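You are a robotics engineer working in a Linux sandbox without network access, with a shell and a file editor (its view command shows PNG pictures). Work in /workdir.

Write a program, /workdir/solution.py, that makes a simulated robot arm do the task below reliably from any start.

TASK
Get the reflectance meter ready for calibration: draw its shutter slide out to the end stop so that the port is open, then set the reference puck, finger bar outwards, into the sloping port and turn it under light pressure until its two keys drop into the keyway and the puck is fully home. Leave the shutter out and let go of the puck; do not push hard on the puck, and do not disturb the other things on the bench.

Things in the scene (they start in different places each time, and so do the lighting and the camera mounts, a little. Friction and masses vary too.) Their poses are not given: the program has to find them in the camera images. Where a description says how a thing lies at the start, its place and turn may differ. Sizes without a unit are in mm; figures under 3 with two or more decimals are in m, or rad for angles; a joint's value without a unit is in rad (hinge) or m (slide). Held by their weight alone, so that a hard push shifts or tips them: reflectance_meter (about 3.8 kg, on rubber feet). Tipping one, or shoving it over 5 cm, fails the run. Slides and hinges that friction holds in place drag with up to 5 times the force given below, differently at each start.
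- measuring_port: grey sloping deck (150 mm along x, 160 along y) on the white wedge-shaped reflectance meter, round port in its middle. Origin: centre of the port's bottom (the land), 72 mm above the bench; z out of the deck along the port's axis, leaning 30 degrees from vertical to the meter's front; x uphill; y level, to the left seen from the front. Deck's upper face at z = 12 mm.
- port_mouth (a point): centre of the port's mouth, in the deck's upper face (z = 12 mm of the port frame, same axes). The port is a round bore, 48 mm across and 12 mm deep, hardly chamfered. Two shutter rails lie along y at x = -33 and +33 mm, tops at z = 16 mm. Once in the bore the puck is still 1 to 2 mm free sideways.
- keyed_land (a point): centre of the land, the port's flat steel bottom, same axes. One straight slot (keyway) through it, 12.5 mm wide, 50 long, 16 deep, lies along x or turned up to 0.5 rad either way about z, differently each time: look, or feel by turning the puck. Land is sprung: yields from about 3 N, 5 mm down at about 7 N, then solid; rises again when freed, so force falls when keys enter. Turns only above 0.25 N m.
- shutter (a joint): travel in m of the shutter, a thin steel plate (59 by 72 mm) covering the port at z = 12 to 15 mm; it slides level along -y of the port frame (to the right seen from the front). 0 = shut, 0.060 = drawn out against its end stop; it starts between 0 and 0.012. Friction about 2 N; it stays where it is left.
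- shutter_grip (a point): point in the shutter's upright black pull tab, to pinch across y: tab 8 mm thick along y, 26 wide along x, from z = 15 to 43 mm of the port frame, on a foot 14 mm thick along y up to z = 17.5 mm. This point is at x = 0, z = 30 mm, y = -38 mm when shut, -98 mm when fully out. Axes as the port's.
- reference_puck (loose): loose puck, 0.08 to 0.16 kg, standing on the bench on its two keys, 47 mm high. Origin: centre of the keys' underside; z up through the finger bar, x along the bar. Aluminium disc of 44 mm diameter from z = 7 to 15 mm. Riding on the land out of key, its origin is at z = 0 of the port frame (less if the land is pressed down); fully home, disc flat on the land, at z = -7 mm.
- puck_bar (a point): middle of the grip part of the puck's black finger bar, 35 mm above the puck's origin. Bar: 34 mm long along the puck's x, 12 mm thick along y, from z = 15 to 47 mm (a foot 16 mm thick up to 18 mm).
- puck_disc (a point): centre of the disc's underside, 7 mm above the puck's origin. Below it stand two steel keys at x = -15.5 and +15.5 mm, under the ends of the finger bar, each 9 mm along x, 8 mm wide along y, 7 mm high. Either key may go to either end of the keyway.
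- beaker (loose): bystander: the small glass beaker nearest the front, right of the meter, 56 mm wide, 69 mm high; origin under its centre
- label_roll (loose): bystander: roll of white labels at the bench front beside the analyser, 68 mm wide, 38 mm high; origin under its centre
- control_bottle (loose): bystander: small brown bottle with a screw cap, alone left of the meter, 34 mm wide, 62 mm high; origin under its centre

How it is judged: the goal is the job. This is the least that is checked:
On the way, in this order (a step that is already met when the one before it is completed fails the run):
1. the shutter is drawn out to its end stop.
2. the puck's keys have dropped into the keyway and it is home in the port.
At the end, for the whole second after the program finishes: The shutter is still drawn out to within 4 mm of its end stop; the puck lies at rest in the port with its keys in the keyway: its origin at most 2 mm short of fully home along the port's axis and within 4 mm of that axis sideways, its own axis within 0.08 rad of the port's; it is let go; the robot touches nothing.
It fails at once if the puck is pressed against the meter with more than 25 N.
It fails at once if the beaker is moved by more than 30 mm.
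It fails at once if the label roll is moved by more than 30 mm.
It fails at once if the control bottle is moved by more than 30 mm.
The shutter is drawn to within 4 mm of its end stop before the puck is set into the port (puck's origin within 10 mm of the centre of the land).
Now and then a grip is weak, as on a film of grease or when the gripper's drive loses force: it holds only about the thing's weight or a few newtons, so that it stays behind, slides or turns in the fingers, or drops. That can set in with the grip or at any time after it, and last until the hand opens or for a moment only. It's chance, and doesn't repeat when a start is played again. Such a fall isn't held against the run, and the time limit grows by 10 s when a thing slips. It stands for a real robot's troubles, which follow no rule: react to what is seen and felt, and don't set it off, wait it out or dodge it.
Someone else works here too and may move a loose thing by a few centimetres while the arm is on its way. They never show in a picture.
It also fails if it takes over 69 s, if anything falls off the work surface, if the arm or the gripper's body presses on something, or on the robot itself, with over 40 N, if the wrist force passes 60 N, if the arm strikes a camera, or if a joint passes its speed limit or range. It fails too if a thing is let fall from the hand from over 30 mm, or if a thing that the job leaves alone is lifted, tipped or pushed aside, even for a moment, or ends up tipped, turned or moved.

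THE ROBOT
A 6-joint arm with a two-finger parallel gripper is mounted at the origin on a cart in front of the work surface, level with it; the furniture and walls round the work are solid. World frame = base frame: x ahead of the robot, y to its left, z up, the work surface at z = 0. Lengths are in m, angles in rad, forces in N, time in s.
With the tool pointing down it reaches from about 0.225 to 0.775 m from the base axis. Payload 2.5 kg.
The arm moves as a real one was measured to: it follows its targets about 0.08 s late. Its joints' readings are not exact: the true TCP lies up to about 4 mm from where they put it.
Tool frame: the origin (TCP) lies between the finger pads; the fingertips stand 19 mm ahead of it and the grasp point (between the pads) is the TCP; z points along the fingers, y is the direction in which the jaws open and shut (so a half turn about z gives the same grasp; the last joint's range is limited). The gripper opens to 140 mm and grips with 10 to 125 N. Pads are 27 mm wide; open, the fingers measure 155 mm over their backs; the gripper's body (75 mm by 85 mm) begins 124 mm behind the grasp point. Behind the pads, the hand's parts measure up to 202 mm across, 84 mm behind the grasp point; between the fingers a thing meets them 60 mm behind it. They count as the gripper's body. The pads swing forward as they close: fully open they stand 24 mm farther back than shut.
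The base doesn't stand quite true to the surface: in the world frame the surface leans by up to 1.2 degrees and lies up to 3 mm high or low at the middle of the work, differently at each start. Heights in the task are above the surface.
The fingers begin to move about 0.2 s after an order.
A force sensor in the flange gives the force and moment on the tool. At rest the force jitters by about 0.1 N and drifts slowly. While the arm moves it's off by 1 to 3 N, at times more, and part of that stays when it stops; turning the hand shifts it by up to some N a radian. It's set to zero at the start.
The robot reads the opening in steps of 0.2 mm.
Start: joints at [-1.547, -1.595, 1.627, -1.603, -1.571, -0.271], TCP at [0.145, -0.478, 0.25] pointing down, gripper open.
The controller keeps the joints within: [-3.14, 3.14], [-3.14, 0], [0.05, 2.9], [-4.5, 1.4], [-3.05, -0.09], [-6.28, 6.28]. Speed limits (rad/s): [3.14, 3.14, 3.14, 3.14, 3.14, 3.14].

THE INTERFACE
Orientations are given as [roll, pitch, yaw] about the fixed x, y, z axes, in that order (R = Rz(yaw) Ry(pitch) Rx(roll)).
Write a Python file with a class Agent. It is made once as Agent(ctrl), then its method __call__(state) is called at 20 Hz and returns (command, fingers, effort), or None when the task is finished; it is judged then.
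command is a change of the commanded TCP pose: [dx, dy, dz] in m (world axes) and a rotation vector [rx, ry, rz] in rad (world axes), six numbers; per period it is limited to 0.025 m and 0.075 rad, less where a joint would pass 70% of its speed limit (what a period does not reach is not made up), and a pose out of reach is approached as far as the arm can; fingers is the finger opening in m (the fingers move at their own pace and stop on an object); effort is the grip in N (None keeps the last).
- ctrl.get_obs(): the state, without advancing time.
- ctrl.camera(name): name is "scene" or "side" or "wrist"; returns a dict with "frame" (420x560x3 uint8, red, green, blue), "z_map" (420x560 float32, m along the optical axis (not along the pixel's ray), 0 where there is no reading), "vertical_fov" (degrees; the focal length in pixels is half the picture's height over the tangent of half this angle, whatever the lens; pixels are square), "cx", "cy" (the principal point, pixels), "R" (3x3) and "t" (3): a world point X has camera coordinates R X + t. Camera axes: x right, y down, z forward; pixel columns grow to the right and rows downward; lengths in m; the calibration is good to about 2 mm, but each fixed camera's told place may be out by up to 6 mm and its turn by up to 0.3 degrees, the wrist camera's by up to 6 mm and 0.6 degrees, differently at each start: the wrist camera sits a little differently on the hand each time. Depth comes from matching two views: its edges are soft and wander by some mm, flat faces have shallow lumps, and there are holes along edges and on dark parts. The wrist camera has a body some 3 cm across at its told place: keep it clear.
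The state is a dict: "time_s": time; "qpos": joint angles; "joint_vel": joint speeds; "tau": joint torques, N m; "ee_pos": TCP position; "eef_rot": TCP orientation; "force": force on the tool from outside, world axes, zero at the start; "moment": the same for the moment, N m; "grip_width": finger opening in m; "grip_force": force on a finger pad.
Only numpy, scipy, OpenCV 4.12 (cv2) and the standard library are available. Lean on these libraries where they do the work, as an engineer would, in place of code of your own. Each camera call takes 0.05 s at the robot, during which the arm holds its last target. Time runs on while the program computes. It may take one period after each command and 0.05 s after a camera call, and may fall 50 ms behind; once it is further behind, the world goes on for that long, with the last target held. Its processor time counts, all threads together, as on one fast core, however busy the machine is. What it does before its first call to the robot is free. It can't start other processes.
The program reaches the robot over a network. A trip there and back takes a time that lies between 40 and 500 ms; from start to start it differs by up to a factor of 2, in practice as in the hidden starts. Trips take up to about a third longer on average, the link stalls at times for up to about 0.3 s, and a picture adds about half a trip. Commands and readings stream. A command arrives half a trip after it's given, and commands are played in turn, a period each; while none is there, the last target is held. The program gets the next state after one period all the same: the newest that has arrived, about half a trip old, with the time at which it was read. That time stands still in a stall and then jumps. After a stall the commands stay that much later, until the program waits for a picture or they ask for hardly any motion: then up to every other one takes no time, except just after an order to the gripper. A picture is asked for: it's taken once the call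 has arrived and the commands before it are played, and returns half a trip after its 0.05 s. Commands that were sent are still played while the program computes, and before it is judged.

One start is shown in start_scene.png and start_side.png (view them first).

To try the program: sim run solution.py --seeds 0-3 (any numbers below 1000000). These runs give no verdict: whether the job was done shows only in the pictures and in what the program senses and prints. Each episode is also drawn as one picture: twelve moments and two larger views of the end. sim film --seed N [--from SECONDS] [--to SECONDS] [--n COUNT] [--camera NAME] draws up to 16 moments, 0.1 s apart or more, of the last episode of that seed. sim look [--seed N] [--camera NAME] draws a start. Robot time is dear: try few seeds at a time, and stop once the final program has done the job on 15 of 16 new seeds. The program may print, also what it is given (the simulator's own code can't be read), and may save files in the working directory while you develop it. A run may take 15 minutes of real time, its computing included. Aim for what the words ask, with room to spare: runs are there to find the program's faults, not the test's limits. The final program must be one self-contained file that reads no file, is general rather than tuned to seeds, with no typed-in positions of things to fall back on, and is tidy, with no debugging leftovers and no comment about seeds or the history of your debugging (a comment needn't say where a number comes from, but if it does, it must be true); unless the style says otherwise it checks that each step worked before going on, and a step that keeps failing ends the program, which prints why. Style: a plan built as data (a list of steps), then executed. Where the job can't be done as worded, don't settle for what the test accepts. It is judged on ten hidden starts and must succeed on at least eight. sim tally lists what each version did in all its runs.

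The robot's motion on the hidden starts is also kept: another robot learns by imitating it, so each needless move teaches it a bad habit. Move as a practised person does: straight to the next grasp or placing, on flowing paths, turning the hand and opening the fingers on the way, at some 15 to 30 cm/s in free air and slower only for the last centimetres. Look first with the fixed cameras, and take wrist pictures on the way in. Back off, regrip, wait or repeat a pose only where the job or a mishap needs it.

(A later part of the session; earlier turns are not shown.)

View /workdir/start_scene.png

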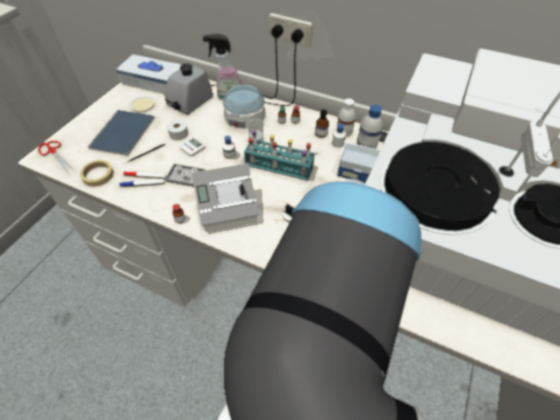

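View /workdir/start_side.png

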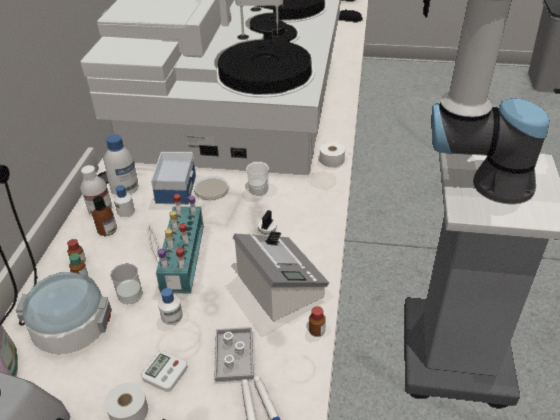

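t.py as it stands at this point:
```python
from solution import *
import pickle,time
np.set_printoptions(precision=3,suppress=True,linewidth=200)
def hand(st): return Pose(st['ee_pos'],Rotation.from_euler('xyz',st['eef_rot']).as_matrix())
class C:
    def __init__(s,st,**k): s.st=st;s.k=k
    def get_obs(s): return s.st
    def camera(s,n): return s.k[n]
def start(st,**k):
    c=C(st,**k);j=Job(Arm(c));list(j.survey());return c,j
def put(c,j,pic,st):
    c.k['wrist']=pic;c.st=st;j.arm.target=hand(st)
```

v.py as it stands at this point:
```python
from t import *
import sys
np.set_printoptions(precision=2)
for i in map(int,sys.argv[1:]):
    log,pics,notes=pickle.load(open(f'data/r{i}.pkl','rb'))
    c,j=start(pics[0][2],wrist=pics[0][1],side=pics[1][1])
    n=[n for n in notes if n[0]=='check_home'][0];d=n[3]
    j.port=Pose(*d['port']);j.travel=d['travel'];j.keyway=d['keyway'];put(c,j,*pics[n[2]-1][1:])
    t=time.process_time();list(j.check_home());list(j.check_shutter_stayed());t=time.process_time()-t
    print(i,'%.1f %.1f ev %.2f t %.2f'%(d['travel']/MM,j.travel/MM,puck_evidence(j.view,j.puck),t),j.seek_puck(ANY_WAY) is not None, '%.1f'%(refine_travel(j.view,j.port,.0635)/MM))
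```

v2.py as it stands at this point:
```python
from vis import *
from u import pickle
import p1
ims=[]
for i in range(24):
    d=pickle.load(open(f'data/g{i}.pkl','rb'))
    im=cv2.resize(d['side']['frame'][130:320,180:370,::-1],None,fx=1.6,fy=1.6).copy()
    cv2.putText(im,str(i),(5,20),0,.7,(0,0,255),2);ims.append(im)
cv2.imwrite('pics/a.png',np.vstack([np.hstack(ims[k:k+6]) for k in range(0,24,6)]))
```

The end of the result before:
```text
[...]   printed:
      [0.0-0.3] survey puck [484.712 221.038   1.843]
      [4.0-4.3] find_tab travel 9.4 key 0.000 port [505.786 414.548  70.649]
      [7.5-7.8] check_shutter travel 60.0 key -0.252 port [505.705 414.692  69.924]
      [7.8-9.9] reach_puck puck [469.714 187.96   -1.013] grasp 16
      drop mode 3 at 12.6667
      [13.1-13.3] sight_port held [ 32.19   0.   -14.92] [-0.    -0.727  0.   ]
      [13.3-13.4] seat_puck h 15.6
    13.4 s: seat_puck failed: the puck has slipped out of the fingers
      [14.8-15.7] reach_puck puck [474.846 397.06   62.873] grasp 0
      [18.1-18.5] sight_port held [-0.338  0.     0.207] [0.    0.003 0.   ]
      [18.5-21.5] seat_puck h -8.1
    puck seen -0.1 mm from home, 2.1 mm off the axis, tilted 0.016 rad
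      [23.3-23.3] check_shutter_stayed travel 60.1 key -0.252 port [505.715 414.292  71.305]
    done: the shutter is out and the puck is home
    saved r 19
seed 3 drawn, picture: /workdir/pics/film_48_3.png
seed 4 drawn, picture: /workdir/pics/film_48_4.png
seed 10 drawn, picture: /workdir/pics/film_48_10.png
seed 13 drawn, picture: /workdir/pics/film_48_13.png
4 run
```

```bash
cd /workdir; sim film --seed 4 --from 11 --to 14 --n 8 --camera side;  sim film --seed 10 --from 8 --to 14 --n 16 --camera side; sim film --seed 13 --from 9 --to 20 --n 12 --camera wrist
```

View /workdir/pics/film_48_4.png

View /workdir/pics/film_48_10.png

```text
picture: /workdir/pics/part_0_4.png
picture: /workdir/pics/part_1_10.png
picture: /workdir/pics/part_2_13.png
```

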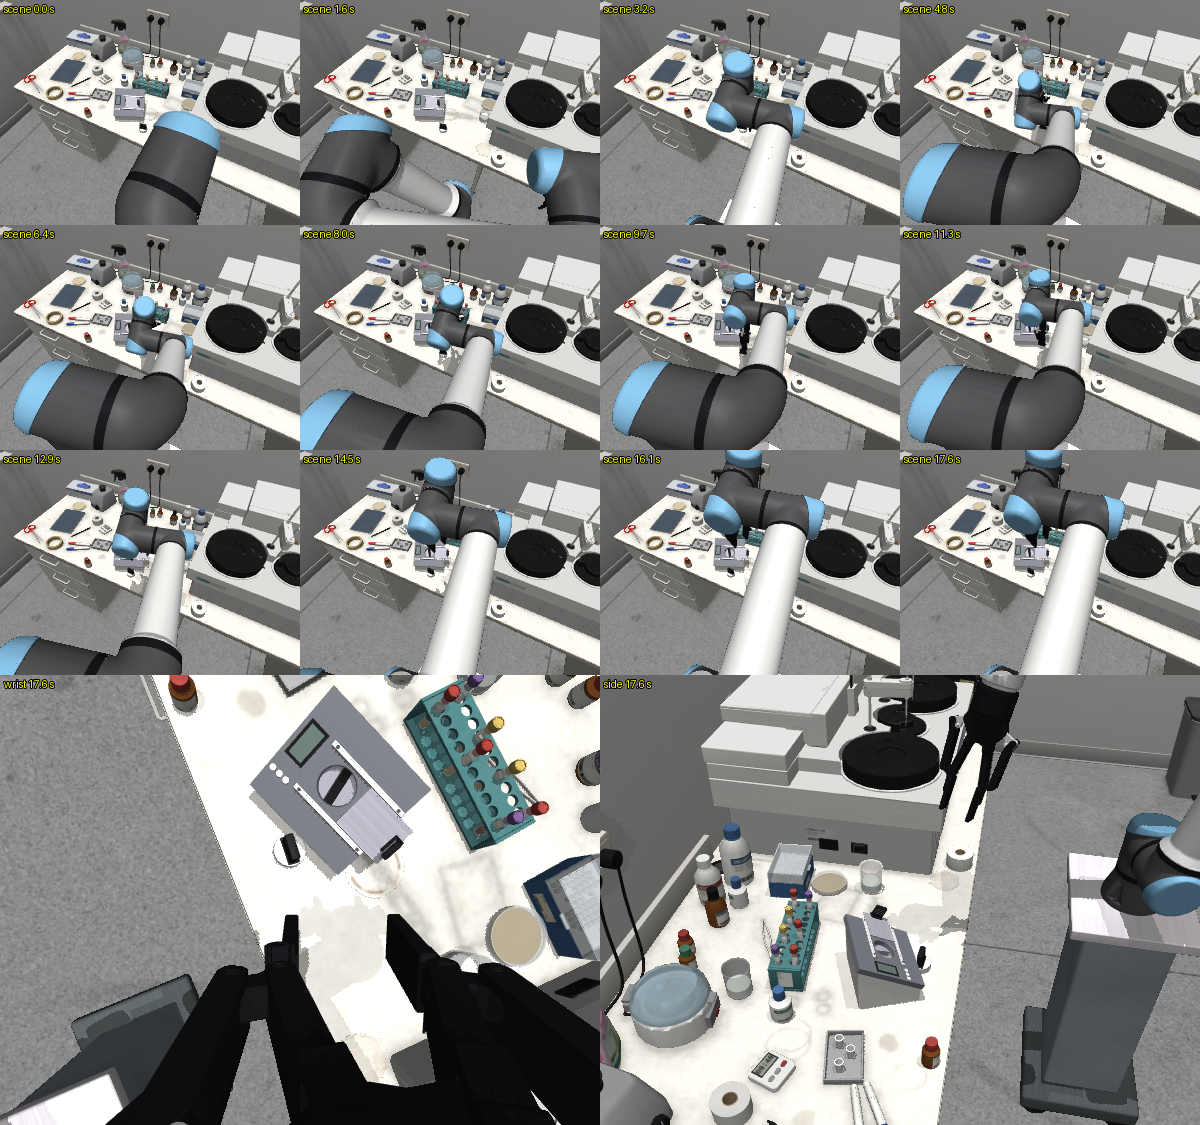

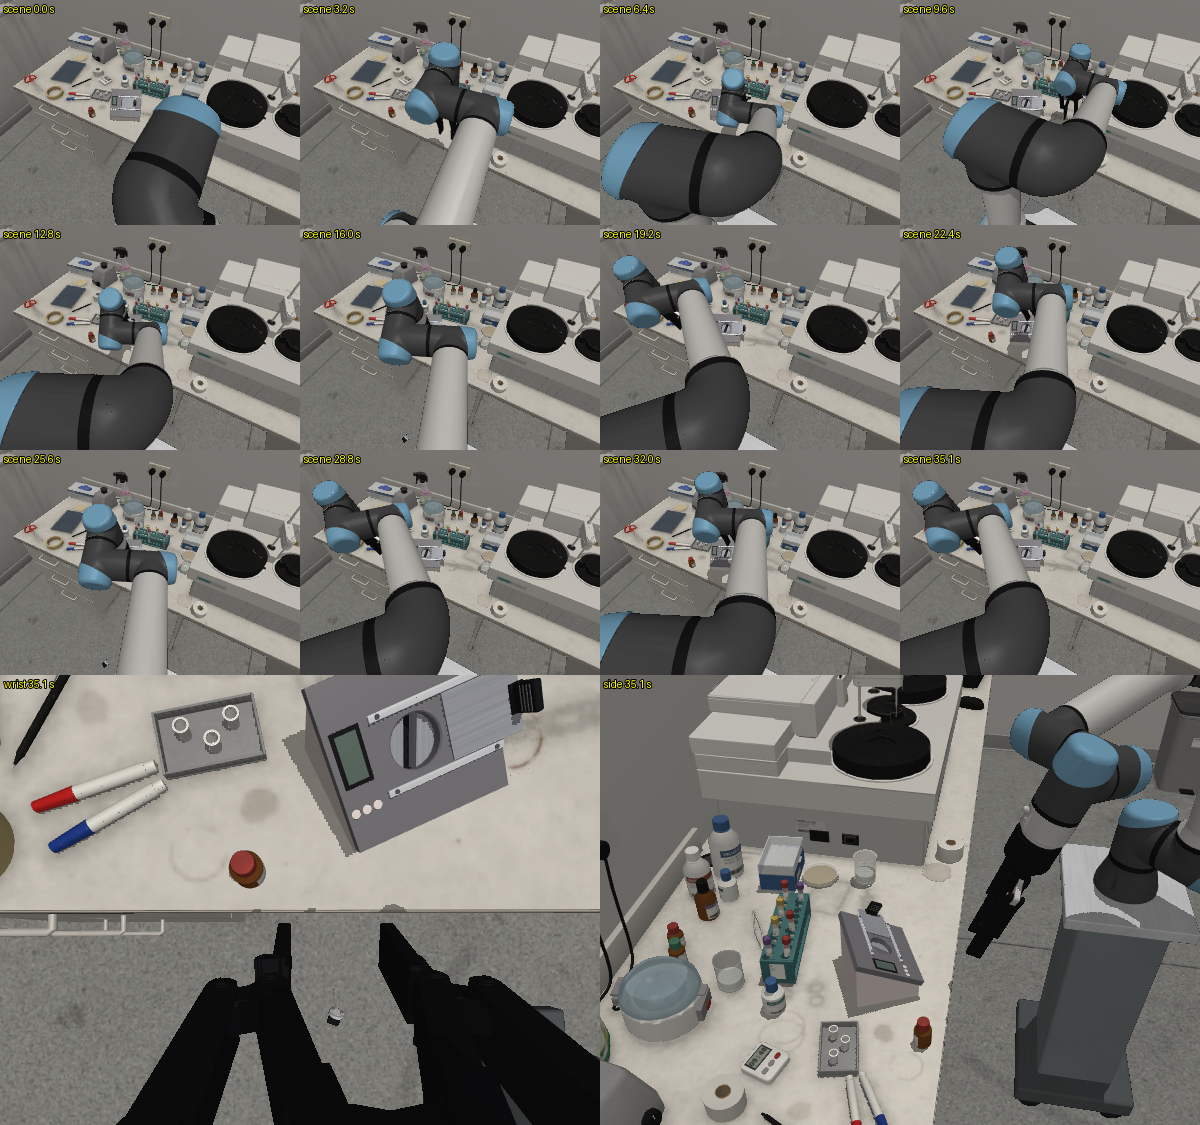

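```bash
cd /workdir; cat > v.py <<'E'
from t import *
np.set_printoptions(precision=1)
log,pics,notes=pickle.load(open(f'data/r18.pkl','rb'))
c,j=start(pics[0][2],wrist=pics[0][1],side=pics[1][1])
put(c,j,*pics[2][1:]);list(j.find_tab());put(c,j,*pics[3][1:]);list(j.check_shutter())
print([p[0] for p in pics])
put(c,j,*pics[5][1:]);j.look();j.puck=j.seek_puck(ANY_WAY);print(j.port.into(j.puck.p)/MM,j.puck.R[:,2]*100,j.puck.R[:,0]@j.port.R)
O=j.obstacles();here=j.arm.target;C,H=hand_boxes(.036)
for n,g in enumerate(GRASPS):
    h=j.puck@g.hand;q=h.into(O[:,:3]);D=signed_distance(abs(q[:,None]-C)-H);k=np.unravel_index(D.argmin(),D.shape)
    print(n,'%5.1f'%(clearance(O,[h],g.opening)/MM),'%5.1f'%(clearance(O,trace(here,j.legs_to(h@LOOK_BACK)),g.opening)/MM),'%5.1f'%(clearance(O,trace(h,j.legs_to_port(h,g.hand.inv())),g.width)/MM),k[1],q[k[0]]/MM,j.port.into(O[k[0],:3])/MM)
cv2.imwrite('pics/a.png',np.hstack([p[1]['frame'][...,::-1] for p in pics[5:8]]))
E
python3 v.py
```

View /workdir/pics/a.png

```text
['wrist', 'side', 'wrist', 'wrist', 'wrist', 'wrist', 'wrist', 'wrist', 'side', 'wrist', 'side']
[-112.1  -14.2  -19. ] [  1.6   0.5 100. ] [ 0.4  0.9 -0.2]
0  -8.4  30.7  -0.9 0 [ 2.4 17.6  0.7] [-75. -20.  12.]
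1  -8.4  30.6  -0.9 0 [ 2.6 17.6  1.5] [-75. -20.  12.]
2  -8.4  31.7  -0.9 0 [ 2.1 17.6  2.2] [-75. -20.  12.]
3  -8.4  28.6  -0.9 0 [ 3.2 17.6  2.2] [-75. -20.  12.]
4  -8.4  32.0  -0.9 0 [ 1.4 17.6  3.6] [-75. -20.  12.]
5  -8.4  26.1  -0.9 0 [ 4.  17.6  2.8] [-75. -20.  12.]
6  -8.4  29.2  -0.9 0 [ 0.3 17.6  4.9] [-75. -20.  12.]
7  -8.4  23.1  -0.9 0 [ 5.1 17.6  3.2] [-75. -20.  12.]
8  -7.8  17.2  -4.8 0 [-8.6 20.2  0.7] [-75.  -0.  12.]
9  -7.8  24.6  -4.8 0 [-8.3 20.2  3.1] [-75.  -0.  12.]
10  -7.8  12.3  -4.8 0 [-8.8 20.2  0.5] [-75.  -0.  12.]
11  -7.8  31.8  -4.8 0 [-7.3 20.2  5.5] [-75.  -0.  12.]
12  -7.8   7.2  -4.8 0 [-9.2 20.2  0.4] [-75.  -0.  12.]
13  -8.1  38.7  -4.8 0 [-5.9 20.2  7.6] [-75.  -0.  12.]
14  -7.8   1.5  -4.4 0 [-9.6 20.2  0.1] [-75.  -0.  12.]
15  -9.6  42.1  -5.5 0 [-7.8 11.3 11.9] [-75. -10.  12.]
16  -8.4  20.6  -0.9 0 [ -2.4 -17.6   0.7] [-75. -20.  12.]
17  -8.4  26.8  -0.9 0 [ -2.1 -17.6   2.2] [-75. -20.  12.]
18  -8.4  16.0  -0.9 0 [ -2.6 -17.6   1.5] [-75. -20.  12.]
19  -8.4  32.3  -0.9 0 [ -1.4 -17.6   3.6] [-75. -20.  12.]
20  -8.4  12.7  -0.9 0 [ -3.2 -17.6   2.2] [-75. -20.  12.]
21  -8.4  33.7  -0.9 0 [ -0.3 -17.6   4.9] [-75. -20.  12.]
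22  -8.4   8.6  -0.9 0 [ -4.  -17.6   2.8] [-75. -20.  12.]
23  -8.4  33.4  -0.9 0 [  1.1 -17.6   5.9] [-75. -20.  12.]
24  -7.8  34.6  -4.8 0 [  8.6 -20.2   0.7] [-75.  -0.  12.]
25  -7.8  32.3  -4.8 0 [  8.8 -20.2   0.5] [-75.  -0.  12.]
26  -7.8  37.7  -4.8 0 [  8.3 -20.2   3.1] [-75.  -0.  12.]
27  -7.8  30.0  -4.8 0 [  9.2 -20.2   0.4] [-75.  -0.  12.]
28  -7.8  40.5  -4.8 0 [  7.3 -20.2   5.5] [-75.  -0.  12.]
29  -7.8  25.4  -4.4 0 [  9.6 -20.2   0.1] [-75.  -0.  12.]
30  -8.1  41.3  -4.8 0 [  5.9 -20.2   7.6] [-75.  -0.  12.]
31  -7.5  20.5  -3.8 0 [ 10.2 -20.2  -0.4] [-75.  -0.  12.]
```

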